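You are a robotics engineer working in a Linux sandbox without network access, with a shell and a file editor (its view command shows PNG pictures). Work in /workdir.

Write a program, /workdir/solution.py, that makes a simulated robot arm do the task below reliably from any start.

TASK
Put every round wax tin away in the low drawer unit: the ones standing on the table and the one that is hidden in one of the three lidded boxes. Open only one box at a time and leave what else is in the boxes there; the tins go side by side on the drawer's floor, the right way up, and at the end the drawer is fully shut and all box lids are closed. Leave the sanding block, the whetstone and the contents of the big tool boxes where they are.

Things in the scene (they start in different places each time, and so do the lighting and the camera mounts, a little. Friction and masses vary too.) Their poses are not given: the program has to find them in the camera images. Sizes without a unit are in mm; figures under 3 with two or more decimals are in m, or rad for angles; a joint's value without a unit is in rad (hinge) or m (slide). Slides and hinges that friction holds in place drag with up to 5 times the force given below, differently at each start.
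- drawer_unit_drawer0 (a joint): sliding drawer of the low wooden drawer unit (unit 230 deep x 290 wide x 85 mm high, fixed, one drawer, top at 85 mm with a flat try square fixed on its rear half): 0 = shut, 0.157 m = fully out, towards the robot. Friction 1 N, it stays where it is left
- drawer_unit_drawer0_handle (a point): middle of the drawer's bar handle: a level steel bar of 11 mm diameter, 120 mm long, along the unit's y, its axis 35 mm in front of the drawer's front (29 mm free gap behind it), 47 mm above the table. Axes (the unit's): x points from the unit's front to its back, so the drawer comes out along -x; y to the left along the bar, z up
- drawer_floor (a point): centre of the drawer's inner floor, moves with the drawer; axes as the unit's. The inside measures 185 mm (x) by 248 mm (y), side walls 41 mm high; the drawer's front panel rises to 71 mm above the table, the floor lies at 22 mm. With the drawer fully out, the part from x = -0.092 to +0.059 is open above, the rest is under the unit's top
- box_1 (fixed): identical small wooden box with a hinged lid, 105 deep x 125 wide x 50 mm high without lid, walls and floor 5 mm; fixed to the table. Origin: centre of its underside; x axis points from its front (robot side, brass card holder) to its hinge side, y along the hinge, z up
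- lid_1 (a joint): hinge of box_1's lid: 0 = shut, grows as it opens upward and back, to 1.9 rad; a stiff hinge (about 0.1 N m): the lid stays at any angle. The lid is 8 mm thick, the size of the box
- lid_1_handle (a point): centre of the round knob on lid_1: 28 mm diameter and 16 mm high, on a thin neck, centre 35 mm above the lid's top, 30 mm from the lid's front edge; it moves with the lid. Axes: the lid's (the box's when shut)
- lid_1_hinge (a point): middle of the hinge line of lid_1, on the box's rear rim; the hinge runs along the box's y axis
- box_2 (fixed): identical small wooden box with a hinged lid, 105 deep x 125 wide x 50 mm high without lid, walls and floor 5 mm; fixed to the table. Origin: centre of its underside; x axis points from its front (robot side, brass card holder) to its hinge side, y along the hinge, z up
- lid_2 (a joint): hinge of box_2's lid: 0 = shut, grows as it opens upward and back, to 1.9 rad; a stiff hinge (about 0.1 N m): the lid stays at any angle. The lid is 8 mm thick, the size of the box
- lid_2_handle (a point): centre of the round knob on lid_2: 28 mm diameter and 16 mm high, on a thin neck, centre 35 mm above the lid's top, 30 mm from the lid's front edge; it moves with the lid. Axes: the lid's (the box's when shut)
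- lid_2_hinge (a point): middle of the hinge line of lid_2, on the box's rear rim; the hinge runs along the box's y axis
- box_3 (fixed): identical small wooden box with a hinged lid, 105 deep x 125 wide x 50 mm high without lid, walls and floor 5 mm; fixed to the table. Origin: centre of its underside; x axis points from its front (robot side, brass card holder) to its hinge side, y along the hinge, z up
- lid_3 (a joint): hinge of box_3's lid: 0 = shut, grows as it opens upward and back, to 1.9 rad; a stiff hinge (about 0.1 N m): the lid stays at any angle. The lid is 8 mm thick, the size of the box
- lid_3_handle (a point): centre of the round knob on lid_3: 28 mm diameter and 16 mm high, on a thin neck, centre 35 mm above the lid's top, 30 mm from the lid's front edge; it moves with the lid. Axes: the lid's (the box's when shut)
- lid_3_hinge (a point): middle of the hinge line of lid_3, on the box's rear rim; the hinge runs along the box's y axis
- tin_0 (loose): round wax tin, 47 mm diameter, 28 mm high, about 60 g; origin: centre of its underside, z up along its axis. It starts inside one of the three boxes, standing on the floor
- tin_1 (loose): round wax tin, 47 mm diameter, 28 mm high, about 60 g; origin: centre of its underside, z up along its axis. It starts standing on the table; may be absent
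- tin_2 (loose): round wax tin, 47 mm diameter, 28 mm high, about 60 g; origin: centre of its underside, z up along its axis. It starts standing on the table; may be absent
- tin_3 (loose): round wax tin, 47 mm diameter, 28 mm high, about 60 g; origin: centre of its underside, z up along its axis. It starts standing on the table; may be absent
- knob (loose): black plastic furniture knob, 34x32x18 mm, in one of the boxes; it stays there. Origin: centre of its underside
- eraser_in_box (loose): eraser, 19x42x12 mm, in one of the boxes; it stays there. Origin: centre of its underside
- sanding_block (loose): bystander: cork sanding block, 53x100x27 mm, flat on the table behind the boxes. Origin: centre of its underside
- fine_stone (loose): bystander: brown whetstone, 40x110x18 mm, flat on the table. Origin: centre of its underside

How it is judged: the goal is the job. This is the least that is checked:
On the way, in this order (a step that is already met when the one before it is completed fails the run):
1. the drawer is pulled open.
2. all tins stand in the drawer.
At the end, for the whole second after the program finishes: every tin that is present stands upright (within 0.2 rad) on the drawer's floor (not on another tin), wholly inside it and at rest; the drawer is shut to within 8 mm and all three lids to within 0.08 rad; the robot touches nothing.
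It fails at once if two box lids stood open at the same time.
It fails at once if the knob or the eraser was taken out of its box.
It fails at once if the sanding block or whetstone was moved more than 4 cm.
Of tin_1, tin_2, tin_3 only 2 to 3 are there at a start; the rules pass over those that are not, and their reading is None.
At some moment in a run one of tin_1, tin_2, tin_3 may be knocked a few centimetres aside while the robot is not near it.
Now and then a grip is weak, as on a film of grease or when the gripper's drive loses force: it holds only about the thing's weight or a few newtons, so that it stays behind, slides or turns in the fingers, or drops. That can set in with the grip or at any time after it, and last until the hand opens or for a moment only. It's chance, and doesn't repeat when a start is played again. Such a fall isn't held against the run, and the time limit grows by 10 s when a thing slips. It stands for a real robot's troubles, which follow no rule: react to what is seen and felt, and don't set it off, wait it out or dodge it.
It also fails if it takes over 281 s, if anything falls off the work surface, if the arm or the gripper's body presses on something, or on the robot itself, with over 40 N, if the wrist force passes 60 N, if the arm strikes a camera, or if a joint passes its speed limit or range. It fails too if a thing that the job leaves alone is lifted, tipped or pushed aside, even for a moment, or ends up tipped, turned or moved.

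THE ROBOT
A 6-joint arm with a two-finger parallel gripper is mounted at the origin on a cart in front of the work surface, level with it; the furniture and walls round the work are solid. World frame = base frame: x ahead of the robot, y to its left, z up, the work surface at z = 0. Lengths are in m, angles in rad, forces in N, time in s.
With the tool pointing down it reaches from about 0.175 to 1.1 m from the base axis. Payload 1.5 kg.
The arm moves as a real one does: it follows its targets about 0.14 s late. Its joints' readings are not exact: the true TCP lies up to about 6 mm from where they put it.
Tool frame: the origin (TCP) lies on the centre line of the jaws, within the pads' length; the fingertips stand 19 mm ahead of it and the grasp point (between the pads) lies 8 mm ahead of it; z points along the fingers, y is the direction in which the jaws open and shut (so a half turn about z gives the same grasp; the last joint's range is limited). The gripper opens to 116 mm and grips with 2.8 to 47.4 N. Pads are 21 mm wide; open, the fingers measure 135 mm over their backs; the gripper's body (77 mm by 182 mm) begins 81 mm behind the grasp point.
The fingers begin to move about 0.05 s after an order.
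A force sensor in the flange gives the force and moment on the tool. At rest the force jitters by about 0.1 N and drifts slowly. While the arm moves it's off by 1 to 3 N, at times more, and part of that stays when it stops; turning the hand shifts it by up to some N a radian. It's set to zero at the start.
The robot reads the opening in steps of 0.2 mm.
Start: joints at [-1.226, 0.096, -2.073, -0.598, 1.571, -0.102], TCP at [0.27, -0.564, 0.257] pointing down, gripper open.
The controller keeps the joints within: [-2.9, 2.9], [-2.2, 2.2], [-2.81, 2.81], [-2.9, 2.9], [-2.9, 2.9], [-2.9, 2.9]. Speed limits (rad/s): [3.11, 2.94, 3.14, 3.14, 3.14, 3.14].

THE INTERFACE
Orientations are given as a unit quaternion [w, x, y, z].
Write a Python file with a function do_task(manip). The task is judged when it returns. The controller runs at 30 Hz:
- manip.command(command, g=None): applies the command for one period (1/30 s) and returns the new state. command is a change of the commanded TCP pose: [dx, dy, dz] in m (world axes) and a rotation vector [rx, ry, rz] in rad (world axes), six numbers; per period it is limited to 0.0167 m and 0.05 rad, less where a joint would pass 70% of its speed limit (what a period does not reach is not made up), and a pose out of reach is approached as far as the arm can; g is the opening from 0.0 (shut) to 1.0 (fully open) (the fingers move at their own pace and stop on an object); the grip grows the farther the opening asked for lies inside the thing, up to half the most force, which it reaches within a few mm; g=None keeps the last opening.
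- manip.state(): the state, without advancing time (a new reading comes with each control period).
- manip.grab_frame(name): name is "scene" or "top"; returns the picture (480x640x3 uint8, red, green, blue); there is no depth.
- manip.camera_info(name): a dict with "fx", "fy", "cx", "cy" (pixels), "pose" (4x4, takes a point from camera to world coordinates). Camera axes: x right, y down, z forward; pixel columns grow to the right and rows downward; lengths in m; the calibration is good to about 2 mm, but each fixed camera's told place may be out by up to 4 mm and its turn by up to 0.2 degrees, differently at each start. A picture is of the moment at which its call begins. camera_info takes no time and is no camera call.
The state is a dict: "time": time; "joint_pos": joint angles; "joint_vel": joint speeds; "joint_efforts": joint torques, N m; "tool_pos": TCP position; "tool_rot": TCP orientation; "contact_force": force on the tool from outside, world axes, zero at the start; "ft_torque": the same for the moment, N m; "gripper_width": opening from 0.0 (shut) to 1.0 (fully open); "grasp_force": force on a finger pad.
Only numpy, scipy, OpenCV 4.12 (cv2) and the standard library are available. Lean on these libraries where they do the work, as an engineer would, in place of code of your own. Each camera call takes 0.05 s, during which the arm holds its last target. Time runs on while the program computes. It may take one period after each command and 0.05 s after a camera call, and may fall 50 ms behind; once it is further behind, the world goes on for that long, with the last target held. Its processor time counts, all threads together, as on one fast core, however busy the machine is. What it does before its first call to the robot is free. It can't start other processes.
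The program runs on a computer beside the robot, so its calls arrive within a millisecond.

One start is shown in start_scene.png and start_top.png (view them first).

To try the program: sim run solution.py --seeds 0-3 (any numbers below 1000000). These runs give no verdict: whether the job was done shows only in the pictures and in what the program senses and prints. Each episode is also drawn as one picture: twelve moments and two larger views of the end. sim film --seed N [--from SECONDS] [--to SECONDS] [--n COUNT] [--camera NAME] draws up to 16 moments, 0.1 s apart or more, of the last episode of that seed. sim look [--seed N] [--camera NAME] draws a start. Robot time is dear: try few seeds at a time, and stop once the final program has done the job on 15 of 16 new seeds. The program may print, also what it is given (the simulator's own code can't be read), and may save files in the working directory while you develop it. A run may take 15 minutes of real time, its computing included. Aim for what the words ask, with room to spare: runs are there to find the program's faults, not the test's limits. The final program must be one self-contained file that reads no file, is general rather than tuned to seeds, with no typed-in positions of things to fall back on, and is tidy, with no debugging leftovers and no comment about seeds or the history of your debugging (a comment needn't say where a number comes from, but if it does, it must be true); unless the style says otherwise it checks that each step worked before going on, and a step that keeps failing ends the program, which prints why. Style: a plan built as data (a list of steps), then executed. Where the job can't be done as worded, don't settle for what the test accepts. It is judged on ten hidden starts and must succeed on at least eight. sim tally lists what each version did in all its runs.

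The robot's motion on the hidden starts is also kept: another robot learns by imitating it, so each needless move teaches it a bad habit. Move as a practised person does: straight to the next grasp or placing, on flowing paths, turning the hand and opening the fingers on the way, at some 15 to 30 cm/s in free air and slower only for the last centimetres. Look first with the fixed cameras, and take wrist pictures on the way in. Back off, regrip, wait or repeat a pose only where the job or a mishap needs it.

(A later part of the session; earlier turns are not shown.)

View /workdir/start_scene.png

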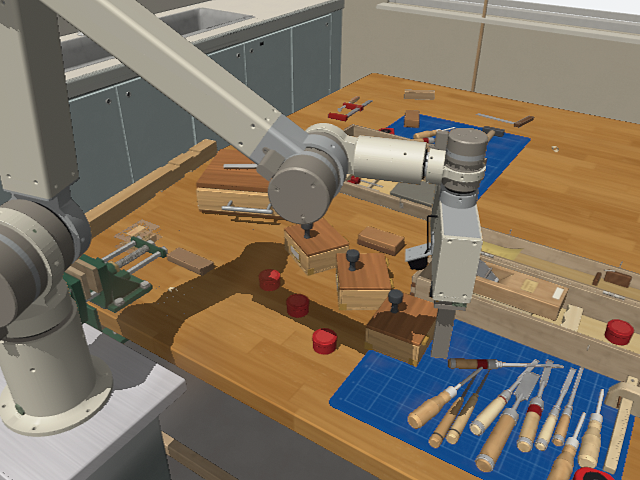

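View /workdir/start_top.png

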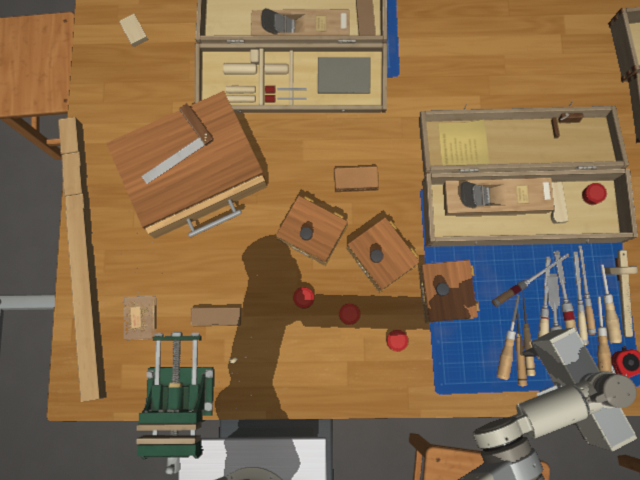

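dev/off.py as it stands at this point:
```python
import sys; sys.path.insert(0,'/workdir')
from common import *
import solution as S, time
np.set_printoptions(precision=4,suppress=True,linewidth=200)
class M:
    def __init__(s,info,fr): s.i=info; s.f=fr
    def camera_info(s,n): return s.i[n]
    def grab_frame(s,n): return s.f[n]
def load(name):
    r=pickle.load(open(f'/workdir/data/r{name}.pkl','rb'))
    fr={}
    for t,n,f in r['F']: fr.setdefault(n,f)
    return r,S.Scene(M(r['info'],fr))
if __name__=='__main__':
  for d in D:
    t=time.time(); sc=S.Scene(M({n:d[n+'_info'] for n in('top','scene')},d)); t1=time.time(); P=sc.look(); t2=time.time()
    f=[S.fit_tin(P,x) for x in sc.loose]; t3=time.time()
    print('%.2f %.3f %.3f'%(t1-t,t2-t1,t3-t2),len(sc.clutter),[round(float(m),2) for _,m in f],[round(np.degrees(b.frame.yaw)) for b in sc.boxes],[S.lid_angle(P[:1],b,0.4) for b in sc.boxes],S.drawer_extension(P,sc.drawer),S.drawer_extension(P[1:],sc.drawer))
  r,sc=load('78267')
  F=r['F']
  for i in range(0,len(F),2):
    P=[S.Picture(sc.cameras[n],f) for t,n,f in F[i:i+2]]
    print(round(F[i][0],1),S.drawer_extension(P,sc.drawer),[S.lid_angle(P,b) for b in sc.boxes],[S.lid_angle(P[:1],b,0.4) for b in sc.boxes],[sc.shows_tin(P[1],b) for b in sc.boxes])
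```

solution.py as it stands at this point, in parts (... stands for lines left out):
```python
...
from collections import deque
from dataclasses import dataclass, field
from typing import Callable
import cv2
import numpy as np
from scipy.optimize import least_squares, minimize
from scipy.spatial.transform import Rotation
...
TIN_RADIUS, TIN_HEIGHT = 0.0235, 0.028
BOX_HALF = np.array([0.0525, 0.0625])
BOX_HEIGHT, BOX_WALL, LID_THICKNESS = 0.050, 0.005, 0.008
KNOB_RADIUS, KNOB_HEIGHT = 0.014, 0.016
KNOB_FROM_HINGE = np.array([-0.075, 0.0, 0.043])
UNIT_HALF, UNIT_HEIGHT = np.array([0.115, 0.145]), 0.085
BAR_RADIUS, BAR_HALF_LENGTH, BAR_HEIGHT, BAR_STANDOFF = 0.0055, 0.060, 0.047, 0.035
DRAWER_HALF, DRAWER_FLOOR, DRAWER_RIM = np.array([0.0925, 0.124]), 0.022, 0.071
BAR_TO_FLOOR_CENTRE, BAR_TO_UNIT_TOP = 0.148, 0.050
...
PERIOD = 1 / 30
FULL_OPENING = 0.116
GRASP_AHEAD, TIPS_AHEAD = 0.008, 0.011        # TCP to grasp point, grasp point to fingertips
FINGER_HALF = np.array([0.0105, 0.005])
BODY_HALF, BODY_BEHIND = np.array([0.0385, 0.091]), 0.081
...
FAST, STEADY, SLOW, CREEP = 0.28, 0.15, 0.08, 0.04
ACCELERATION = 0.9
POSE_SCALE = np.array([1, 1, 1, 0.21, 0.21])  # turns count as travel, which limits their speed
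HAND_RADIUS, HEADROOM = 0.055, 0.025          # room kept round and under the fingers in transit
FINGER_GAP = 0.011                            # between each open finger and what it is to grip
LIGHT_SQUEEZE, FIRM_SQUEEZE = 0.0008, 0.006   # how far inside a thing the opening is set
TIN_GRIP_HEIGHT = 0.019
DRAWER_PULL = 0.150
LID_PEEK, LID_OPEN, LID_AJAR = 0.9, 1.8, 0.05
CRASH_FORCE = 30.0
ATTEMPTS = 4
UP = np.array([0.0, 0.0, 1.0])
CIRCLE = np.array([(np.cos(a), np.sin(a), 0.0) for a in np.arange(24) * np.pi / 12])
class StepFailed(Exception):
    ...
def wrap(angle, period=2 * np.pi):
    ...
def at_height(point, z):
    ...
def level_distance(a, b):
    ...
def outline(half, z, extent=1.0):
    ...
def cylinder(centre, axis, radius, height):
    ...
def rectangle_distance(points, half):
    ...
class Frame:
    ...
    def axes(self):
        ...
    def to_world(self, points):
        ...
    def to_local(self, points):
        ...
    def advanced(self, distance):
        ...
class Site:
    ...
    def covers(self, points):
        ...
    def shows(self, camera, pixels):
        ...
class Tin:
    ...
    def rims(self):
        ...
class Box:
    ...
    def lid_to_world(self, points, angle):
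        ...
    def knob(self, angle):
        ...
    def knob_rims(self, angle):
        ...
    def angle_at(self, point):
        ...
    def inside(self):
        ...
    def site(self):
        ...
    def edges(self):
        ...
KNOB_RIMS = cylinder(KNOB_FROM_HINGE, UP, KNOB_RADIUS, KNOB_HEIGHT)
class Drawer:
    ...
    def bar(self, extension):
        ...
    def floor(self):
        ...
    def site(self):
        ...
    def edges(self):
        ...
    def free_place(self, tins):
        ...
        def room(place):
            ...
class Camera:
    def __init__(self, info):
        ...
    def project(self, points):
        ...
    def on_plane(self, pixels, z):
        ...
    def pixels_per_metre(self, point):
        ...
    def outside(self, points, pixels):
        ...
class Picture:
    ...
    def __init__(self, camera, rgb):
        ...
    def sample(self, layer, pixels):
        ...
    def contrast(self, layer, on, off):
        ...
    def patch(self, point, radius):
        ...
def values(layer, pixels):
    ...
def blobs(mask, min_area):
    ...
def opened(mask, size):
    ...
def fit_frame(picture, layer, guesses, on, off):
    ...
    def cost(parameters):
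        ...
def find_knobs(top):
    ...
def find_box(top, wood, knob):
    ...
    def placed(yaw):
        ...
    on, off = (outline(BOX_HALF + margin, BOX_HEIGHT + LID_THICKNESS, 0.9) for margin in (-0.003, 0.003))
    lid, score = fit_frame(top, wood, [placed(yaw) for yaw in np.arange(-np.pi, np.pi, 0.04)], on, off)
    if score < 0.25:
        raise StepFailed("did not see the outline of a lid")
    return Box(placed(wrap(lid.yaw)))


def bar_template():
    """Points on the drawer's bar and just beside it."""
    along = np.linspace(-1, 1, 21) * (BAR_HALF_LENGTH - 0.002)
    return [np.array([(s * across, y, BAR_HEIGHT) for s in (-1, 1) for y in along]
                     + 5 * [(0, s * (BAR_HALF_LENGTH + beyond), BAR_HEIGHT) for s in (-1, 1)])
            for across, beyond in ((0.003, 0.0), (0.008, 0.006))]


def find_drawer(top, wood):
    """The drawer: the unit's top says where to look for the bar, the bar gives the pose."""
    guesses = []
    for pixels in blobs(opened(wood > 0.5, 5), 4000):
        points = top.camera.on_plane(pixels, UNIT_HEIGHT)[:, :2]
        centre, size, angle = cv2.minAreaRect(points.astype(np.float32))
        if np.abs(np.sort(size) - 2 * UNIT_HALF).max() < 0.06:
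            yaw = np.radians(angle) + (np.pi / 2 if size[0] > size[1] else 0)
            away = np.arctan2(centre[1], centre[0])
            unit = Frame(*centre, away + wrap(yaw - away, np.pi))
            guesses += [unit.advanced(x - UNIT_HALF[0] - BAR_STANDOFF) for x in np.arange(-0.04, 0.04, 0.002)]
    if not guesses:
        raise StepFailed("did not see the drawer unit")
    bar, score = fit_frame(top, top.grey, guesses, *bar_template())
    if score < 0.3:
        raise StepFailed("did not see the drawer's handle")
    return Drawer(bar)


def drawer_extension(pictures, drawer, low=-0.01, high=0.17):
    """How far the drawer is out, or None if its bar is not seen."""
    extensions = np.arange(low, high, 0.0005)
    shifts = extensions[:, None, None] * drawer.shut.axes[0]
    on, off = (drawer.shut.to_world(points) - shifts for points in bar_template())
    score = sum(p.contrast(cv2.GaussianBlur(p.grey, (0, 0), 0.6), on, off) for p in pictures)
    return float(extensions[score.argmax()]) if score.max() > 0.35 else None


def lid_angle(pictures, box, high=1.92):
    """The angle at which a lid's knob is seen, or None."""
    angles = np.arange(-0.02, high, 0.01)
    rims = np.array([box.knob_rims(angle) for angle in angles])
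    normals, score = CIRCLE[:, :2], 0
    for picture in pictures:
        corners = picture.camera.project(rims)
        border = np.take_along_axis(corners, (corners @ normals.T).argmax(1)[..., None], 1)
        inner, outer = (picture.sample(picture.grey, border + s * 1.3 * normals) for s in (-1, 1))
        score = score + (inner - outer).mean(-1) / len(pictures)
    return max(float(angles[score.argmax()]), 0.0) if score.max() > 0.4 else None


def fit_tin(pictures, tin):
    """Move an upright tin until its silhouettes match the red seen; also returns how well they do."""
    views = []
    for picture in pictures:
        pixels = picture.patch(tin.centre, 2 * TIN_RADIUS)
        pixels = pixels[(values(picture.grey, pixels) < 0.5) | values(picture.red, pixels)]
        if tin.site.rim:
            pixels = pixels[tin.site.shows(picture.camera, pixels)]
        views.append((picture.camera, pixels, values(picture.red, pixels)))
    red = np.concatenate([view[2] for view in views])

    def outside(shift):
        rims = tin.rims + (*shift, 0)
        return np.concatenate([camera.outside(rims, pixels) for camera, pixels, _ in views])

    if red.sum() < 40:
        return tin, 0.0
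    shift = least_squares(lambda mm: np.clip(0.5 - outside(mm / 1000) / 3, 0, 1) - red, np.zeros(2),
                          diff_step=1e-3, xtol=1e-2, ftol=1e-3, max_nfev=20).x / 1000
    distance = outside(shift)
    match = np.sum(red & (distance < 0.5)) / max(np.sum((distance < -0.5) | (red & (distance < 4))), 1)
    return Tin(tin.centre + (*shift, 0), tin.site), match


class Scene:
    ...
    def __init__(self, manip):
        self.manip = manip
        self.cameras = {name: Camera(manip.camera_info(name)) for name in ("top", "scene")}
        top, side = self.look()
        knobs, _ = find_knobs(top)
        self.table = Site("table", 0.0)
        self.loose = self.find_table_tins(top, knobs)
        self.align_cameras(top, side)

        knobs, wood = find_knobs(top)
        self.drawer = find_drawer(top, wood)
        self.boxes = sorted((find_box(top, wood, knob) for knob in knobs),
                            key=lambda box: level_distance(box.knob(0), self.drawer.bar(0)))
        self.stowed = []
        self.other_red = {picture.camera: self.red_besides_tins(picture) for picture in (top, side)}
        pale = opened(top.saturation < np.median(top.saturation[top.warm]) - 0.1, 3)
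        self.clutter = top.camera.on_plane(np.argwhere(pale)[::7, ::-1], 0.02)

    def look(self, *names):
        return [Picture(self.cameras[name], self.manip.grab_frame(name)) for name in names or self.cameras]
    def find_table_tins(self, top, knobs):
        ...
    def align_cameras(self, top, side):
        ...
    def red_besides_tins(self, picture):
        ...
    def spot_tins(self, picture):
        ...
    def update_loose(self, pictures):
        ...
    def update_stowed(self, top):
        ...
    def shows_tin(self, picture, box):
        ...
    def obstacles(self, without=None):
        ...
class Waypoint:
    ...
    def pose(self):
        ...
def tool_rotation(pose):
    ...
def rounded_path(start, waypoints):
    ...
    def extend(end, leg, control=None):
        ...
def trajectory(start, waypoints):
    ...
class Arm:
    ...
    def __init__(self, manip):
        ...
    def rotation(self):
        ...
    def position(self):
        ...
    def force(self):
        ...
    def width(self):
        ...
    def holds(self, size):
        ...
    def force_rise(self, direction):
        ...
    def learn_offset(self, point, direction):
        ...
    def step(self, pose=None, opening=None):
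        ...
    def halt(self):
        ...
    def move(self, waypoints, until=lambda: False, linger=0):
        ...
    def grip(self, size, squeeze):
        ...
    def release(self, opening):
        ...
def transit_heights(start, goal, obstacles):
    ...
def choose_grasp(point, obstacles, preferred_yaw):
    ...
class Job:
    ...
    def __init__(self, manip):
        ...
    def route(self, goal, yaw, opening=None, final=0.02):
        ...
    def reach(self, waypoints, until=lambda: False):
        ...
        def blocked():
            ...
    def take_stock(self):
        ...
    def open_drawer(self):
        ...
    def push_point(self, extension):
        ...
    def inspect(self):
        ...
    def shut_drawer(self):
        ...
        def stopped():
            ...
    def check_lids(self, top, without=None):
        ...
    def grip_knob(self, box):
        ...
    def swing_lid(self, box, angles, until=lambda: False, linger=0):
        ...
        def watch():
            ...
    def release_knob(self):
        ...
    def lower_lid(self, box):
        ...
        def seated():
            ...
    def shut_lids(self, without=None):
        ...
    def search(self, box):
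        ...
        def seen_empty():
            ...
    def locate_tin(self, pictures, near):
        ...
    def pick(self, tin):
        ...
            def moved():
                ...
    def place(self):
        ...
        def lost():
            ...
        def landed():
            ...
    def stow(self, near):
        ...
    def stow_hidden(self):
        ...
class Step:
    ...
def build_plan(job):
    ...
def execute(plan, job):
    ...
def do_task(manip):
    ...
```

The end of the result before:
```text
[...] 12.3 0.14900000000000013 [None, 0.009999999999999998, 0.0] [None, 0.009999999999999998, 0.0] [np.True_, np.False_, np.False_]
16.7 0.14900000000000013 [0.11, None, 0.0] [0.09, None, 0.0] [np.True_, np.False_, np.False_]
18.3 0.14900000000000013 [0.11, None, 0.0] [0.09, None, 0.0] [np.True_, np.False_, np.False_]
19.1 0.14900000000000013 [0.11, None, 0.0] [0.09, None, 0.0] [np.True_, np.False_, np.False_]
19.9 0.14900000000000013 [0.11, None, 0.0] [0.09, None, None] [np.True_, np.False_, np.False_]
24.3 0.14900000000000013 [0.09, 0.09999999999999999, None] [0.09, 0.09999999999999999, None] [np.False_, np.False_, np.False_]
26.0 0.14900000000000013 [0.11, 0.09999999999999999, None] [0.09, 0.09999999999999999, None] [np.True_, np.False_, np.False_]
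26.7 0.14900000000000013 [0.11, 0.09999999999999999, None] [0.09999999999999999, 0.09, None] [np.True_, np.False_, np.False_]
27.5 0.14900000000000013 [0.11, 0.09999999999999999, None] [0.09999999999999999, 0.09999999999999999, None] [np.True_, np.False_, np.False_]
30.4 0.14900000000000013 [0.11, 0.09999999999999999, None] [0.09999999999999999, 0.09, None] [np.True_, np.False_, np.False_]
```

```bash
cd /workdir; python3 - <<'E'
s=open('solution.py').read()
a=s.index('def bar_template'); b=s.index('def find_drawer')
s=s[:a]+'''def bar_template(camera, frame):
    """Points just inside and just outside the silhouette of the drawer's bar."""
    along = np.array([0.0, 1.0, 0.0])
    across = np.cross(along, frame.to_local(camera.position) - BAR_HEIGHT * UP)
    across /= np.linalg.norm(across)
    return [np.array([s * (BAR_RADIUS + margin) * across + y * along
                      for s in (-1, 1) for y in np.linspace(-1, 1, 21) * (BAR_HALF_LENGTH - 0.002)]
                     + 5 * [s * (BAR_HALF_LENGTH + 0.003 + margin) * along for s in (-1, 1)]) + BAR_HEIGHT * UP
            for margin in (-0.0027, 0.0027)]


'''+s[b:]
s=s.replace("*bar_template())","*bar_template(top.camera, guesses[0]))")
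s=s.replace('''    on, off = (drawer.shut.to_world(points) - shifts for points in bar_template())
    score = sum(p.contrast(cv2.GaussianBlur(p.grey, (0, 0), 0.6), on, off) for p in pictures)
''','''    score = 0
    for picture in pictures:
        on, off = (drawer.shut.to_world(points) - shifts for points in bar_template(picture.camera, drawer.shut))
        score = score + picture.contrast(cv2.GaussianBlur(picture.grey, (0, 0), 0.6), on, off)
''')
s=s.replace('''        self.clutter = top.camera.on_plane(np.argwhere(pale)[::7, ::-1], 0.02)
''','''        self.clutter = top.camera.on_plane(np.argwhere(pale)[::7, ::-1], 0.02)
        for box in self.boxes:
            self.clutter = self.clutter[rectangle_distance(box.frame.to_local(self.clutter), BOX_HALF) > 0.01]
''')
open('solution.py','w').write(s)
s=open('dev/off.py').read()
s=s.replace("len(sc.clutter),","[round(float(S.fit_tin(P[:1],x)[1]),2) for x in sc.loose],").replace("S.drawer_extension(P,sc.drawer),[","S.drawer_extension(P[:1],sc.drawer),S.drawer_extension(P[1:],sc.drawer),[")
open('dev/off.py','w').write(s)
E
python3 dev/off.py | cut -c1-170
cat > dev/go.sh <<'E'
cd /workdir; cat solution.py $2 dev/rec.py > dev/run.py; sim run dev/run.py --seeds $1
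E
cat > dev/log.py <<'E'

_lo=Arm.learn_offset
def _l(s,p,d):
    r=(s.position-p)@d; _lo(s,p,d); print('   resid %.1f offset'%(r*1000),s.offset*1000)
Arm.learn_offset=_l
_cg=choose_grasp
def choose_grasp(p,o,y):
    r=_cg(p,o,y); print('   grasp',p,'turn %.2f open %.3f'%(r[0]-y,r[1])); return r
_us=Scene.update_stowed
def _u(s,top):
    old=s.stowed; _us(s,top)
    for t in s.stowed:
        o=min(old,key=lambda o:level_distance(o.centre,t.centre)) if old else t
        print('   stowed',s.drawer.floor.to_local(t.centre)[:2]*1000,'err',(s.drawer.floor.to_local(t.centre)-s.drawer.floor.to_local(o.centre))[:2]*1000,round(fit_tin([top],t)[1],2))
Scene.update_stowed=_u
E
bash dev/go.sh 2-3 dev/log.py
```

```text
0.30 0.013 0.033 [1.0, 0.99, 0.99] [0.95, 0.96, 0.96] [-23, -61, -90] [0.0, 0.0, 0.0] -0.0004999999999999918 -0.0014999999999999927
0.30 0.015 0.034 [0.99, 1.0] [0.96, 0.97] [-26, -56, -88] [0.0, 0.0, 0.0] -0.0004999999999999918 -0.001999999999999993
0.33 0.012 0.040 [1.0, 0.99, 0.99] [0.97, 0.96, 0.96] [-28, -56, -83] [0.0, 0.0, 0.0] 8.673617379884035e-18 8.673617379884035e-18
0.27 0.013 0.032 [0.98, 0.97] [0.95, 0.96] [-29, -59, -86] [0.0, 0.0, 0.0] 8.673617379884035e-18 -0.0014999999999999927
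0.26 0.011 0.024 [0.99, 1.0] [0.91, 0.94] [-28, -57, -89] [0.0, 0.0, 0.0] 8.673617379884035e-18 0.0010000000000000096
0.24 0.010 0.038 [0.99, 0.98, 0.97] [0.95, 0.97, 0.95] [-30, -58, -84] [0.0, 0.0, 0.0] 8.673617379884035e-18 0.0005000000000000091
0.30 0.012 0.030 [0.98, 0.99] [0.95, 0.95] [-26, -53, -85] [0.0, 0.0, 0.0] 8.673617379884035e-18 -0.0009999999999999922
0.27 0.013 0.046 [0.99, 1.0, 0.99] [0.89, 0.88, 0.94] [-22, -58, -86] [0.0, 0.0, 0.0] 8.673617379884035e-18 -0.0009999999999999922
0.22 0.009 0.018 [0.98, 0.96] [0.94, 0.94] [-26, -58, -88] [0.0, 0.0, 0.0] 8.673617379884035e-18 -0.0004999999999999918
0.26 0.012 0.036 [1.0, 1.0, 0.97] [0.97, 0.97, 0.97] [-21, -60, -85] [0.0, 0.0, 0.0] -0.0004999999999999918 -0.0024999999999999935
0.25 0.009 0.026 [0.99, 0.98] [0.95, 0.96] [-22, -58, -83] [0.0, 0.0, 0.0] -0.0009999999999999922 -0.004499999999999995
0.21 0.009 0.026 [1.0, 0.98] [0.97, 0.96] [-29, -56, -85] [0.0, 0.0, 0.0] 8.673617379884035e-18 0.0020000000000000104
0 8.673617379884035e-18 -0.0014999999999999927 [0.0, 0.009999999999999998, 0.0] [0.0, 0.0, 0.0] [np.False_, np.False_, np.False_]
4.1 None -0.0009999999999999922 [0.009999999999999998, 0.009999999999999998, 0.0] [0.0, 0.0, 0.0] [np.False_, np.False_, np.False_]
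6.5 None 0.14650000000000013 [0.009999999999999998, 0.009999999999999998, 0.0] [0.0, 0.0, 0.0] [np.False_, np.False_, np.False_]
9.0 0.14900000000000013 0.14650000000000013 [None, 0.009999999999999998, 0.0] [None, 0.0, 0.0] [np.False_, np.False_, np.False_]
10.7 0.14900000000000013 0.14650000000000013 [None, 0.009999999999999998, 0.0] [None, 0.0, 0.0] [np.True_, np.False_, np.False_]
11.4 0.14900000000000013 0.14650000000000013 [None, 0.009999999999999998, 0.0] [None, 0.0, 0.0] [np.True_, np.False_, np.False_]
12.3 0.14900000000000013 0.14650000000000013 [None, 0.009999999999999998, 0.0] [None, 0.009999999999999998, 0.0] [np.True_, np.False_, np.False_]
16.7 0.14900000000000013 0.14650000000000013 [0.11, None, 0.0] [0.09, None, 0.0] [np.True_, np.False_, np.False_]
18.3 0.14900000000000013 0.14650000000000013 [0.11, None, 0.0] [0.09, None, 0.0] [np.True_, np.False_, np.False_]
19.1 0.14900000000000013 0.14650000000000013 [0.11, None, 0.0] [0.09, None, 0.0] [np.True_, np.False_, np.False_]
19.9 0.14900000000000013 0.14650000000000013 [0.11, None, 0.0] [0.09, None, None] [np.True_, np.False_, np.False_]
24.3 0.14900000000000013 0.14650000000000013 [0.09, 0.09999999999999999, None] [0.09, 0.09999999999999999, None] [np.False_, np.False_, np.False_]
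26.0 0.14900000000000013 0.14650000000000013 [0.11, 0.09999999999999999, None] [0.09, 0.09999999999999999, None] [np.True_, np.False_, np.False_]
26.7 0.14900000000000013 0.14650000000000013 [0.11, 0.09999999999999999, None] [0.09999999999999999, 0.09, None] [np.True_, np.False_, np.False_]
27.5 0.14900000000000013 0.14650000000000013 [0.11, 0.09999999999999999, None] [0.09999999999999999, 0.09999999999999999, None] [np.True_, np.False_, np.False_]
30.4 0.14900000000000013 0.14650000000000013 [0.11, 0.09999999999999999, None] [0.09999999999999999, 0.09, None] [np.True_, np.False_, np.False_]
seed 2: stopped at 47.25 s: the force at the wrist passed 60 N (47.25 s, 0.34 s of it while the program computed)
  peaks (forces smoothed over 0.04 s; joint_speed as a share of its limit): {'wrist_N': 60.62, 'joint_speed': 0.39}
  printed:
      5.67    resid 0.6 offset [0.5274 0.1384 0.    ]
      5.67 open the drawer: done
      8.22    resid -3.9 offset [ 0.9077 -4.1427  0.    ]
     10.28 search box 1: done
     12.26    resid -0.9 offset [ 0.1056 -4.223   0.    ]
     14.38 search box 2: done
     16.32    resid -0.2 offset [-0.024  -4.1605  0.    ]
     17.91 search box 3: done
     17.91    grasp [ 0.4486 -0.4238  0.024 ] turn 0.00 open 0.069
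     24.48 put the hidden tin away: done
     28.89    resid -0.4 offset [-0.2927 -4.1385  0.    ]
     30.46 shut the box: done
     30.46    grasp [ 0.3707 -0.3109  0.019 ] turn -0.13 open 0.069
     36.64 put tin 2 away: done
     36.64    grasp [ 0.4371 -0.0768  0.019 ] turn 0.00 open 0.069
     36.81 put tin 3 away: attempt 1 failed, the hand ran into something
     38.71    stowed [ 8.275  57.6988] err [5.775  0.6588] 0.93
     38.71    stowed [-57.7658  57.2288] err [1.7342 0.1888] 0.93
     38.71    grasp [ 0.4372 -0.0771  0.019 ] turn 0.00 open 0.069
     43.62 put tin 3 away: done
     45.39    stowed [  8.4366 -57.8221] err [ 5.9366 -0.7821] 0.92
     45.39    stowed [10.362  58.0562] err [2.087  0.3574] 0.93
     45.39    stowed [-55.857   57.4887] err [1.9088 0.26  ] 0.94
     45.39 inspect the work: done
seed 3: stopped at 5.31 s: the force at the wrist passed 60 N (5.31 s, 0.5 s of it while the program computed)
  peaks (forces smoothed over 0.04 s; joint_speed as a share of its limit): {'wrist_N': 61.63, 'joint_speed': 0.19}
seed 2 drawn, picture: /workdir/pics/film_16_2.png
seed 3 drawn, picture: /workdir/pics/film_16_3.png
2 run
```

View /workdir/pics/film_16_2.png

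View /workdir/pics/film_16_3.png

```bash
cd /workdir; ls -lat data | head -5
```

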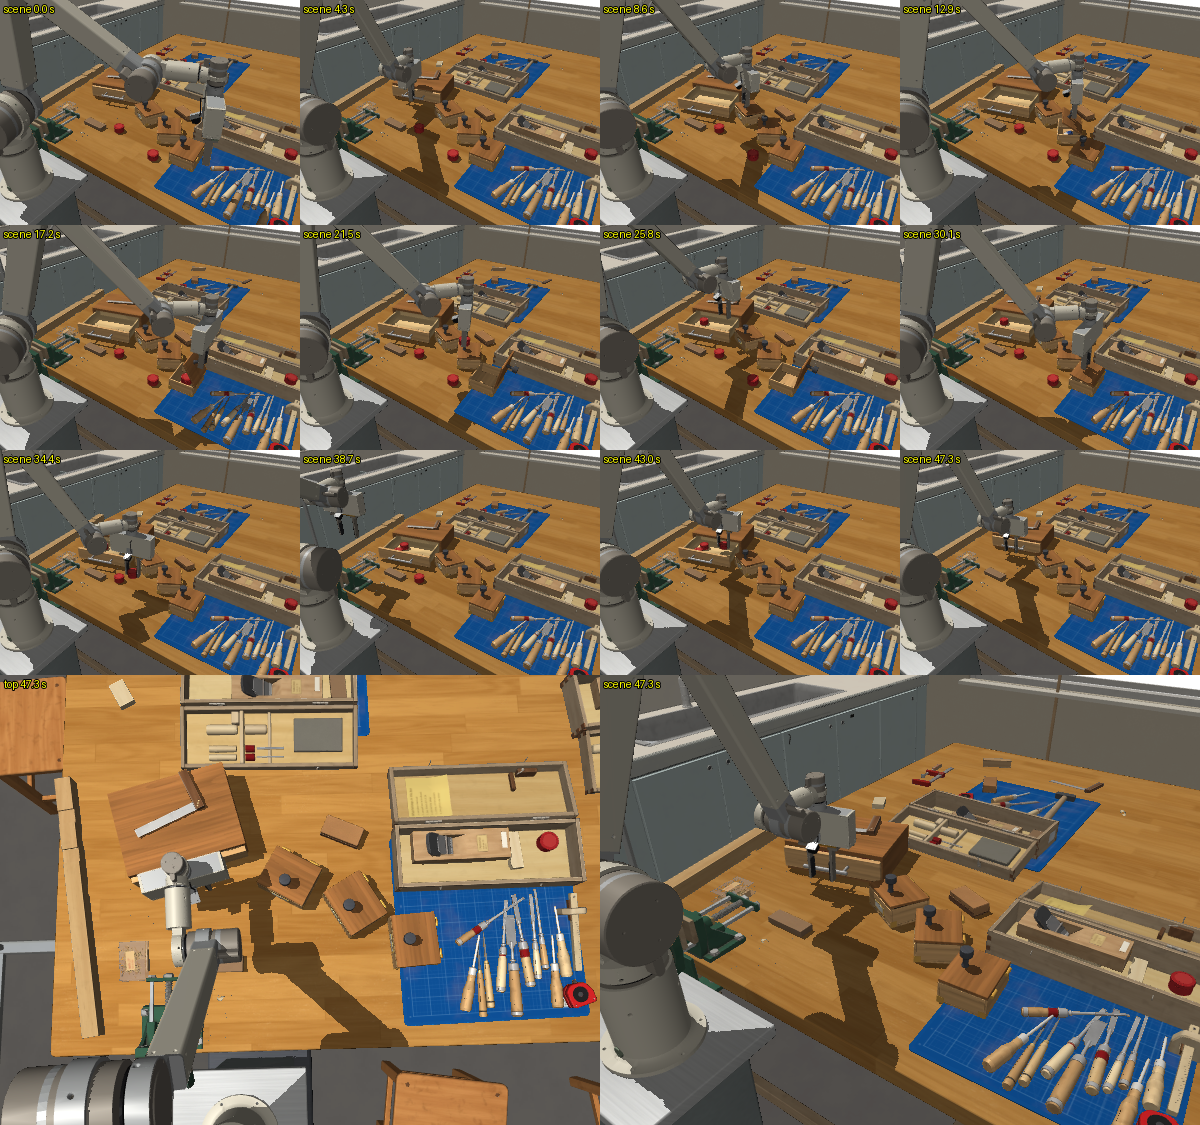

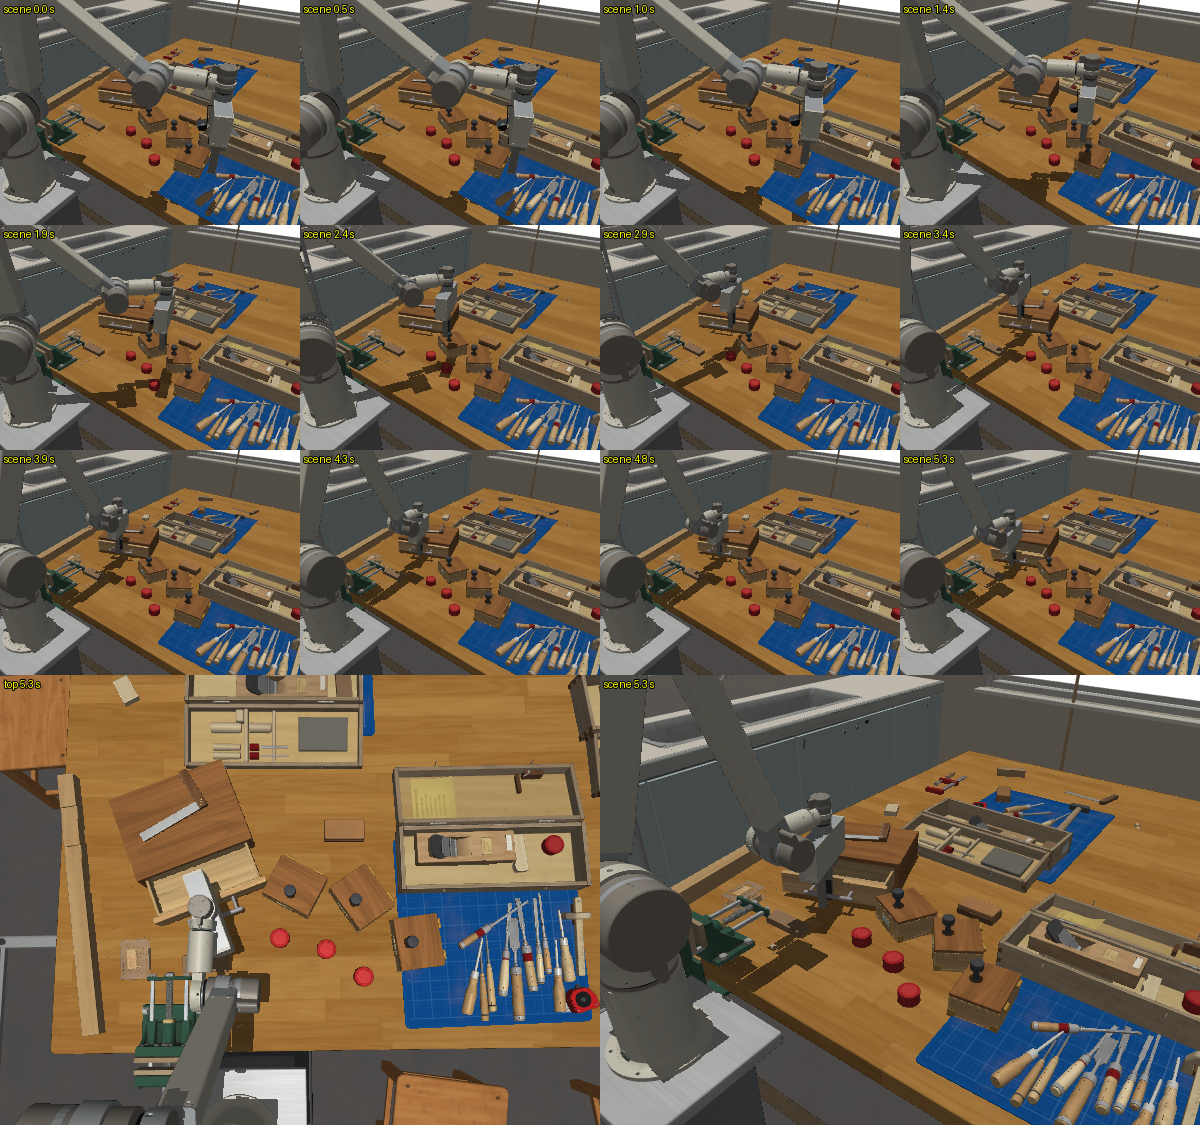

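```text
total 65744
drwxr-xr-x 5 agent agent     4096 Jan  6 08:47 ..
-rw-r--r-- 1 agent agent 15130884 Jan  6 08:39 r75371.pkl
drwxr-xr-x 2 agent agent     4096 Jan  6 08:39 .
-rw-r--r-- 1 agent agent 30008332 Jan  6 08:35 r78267.pkl
```

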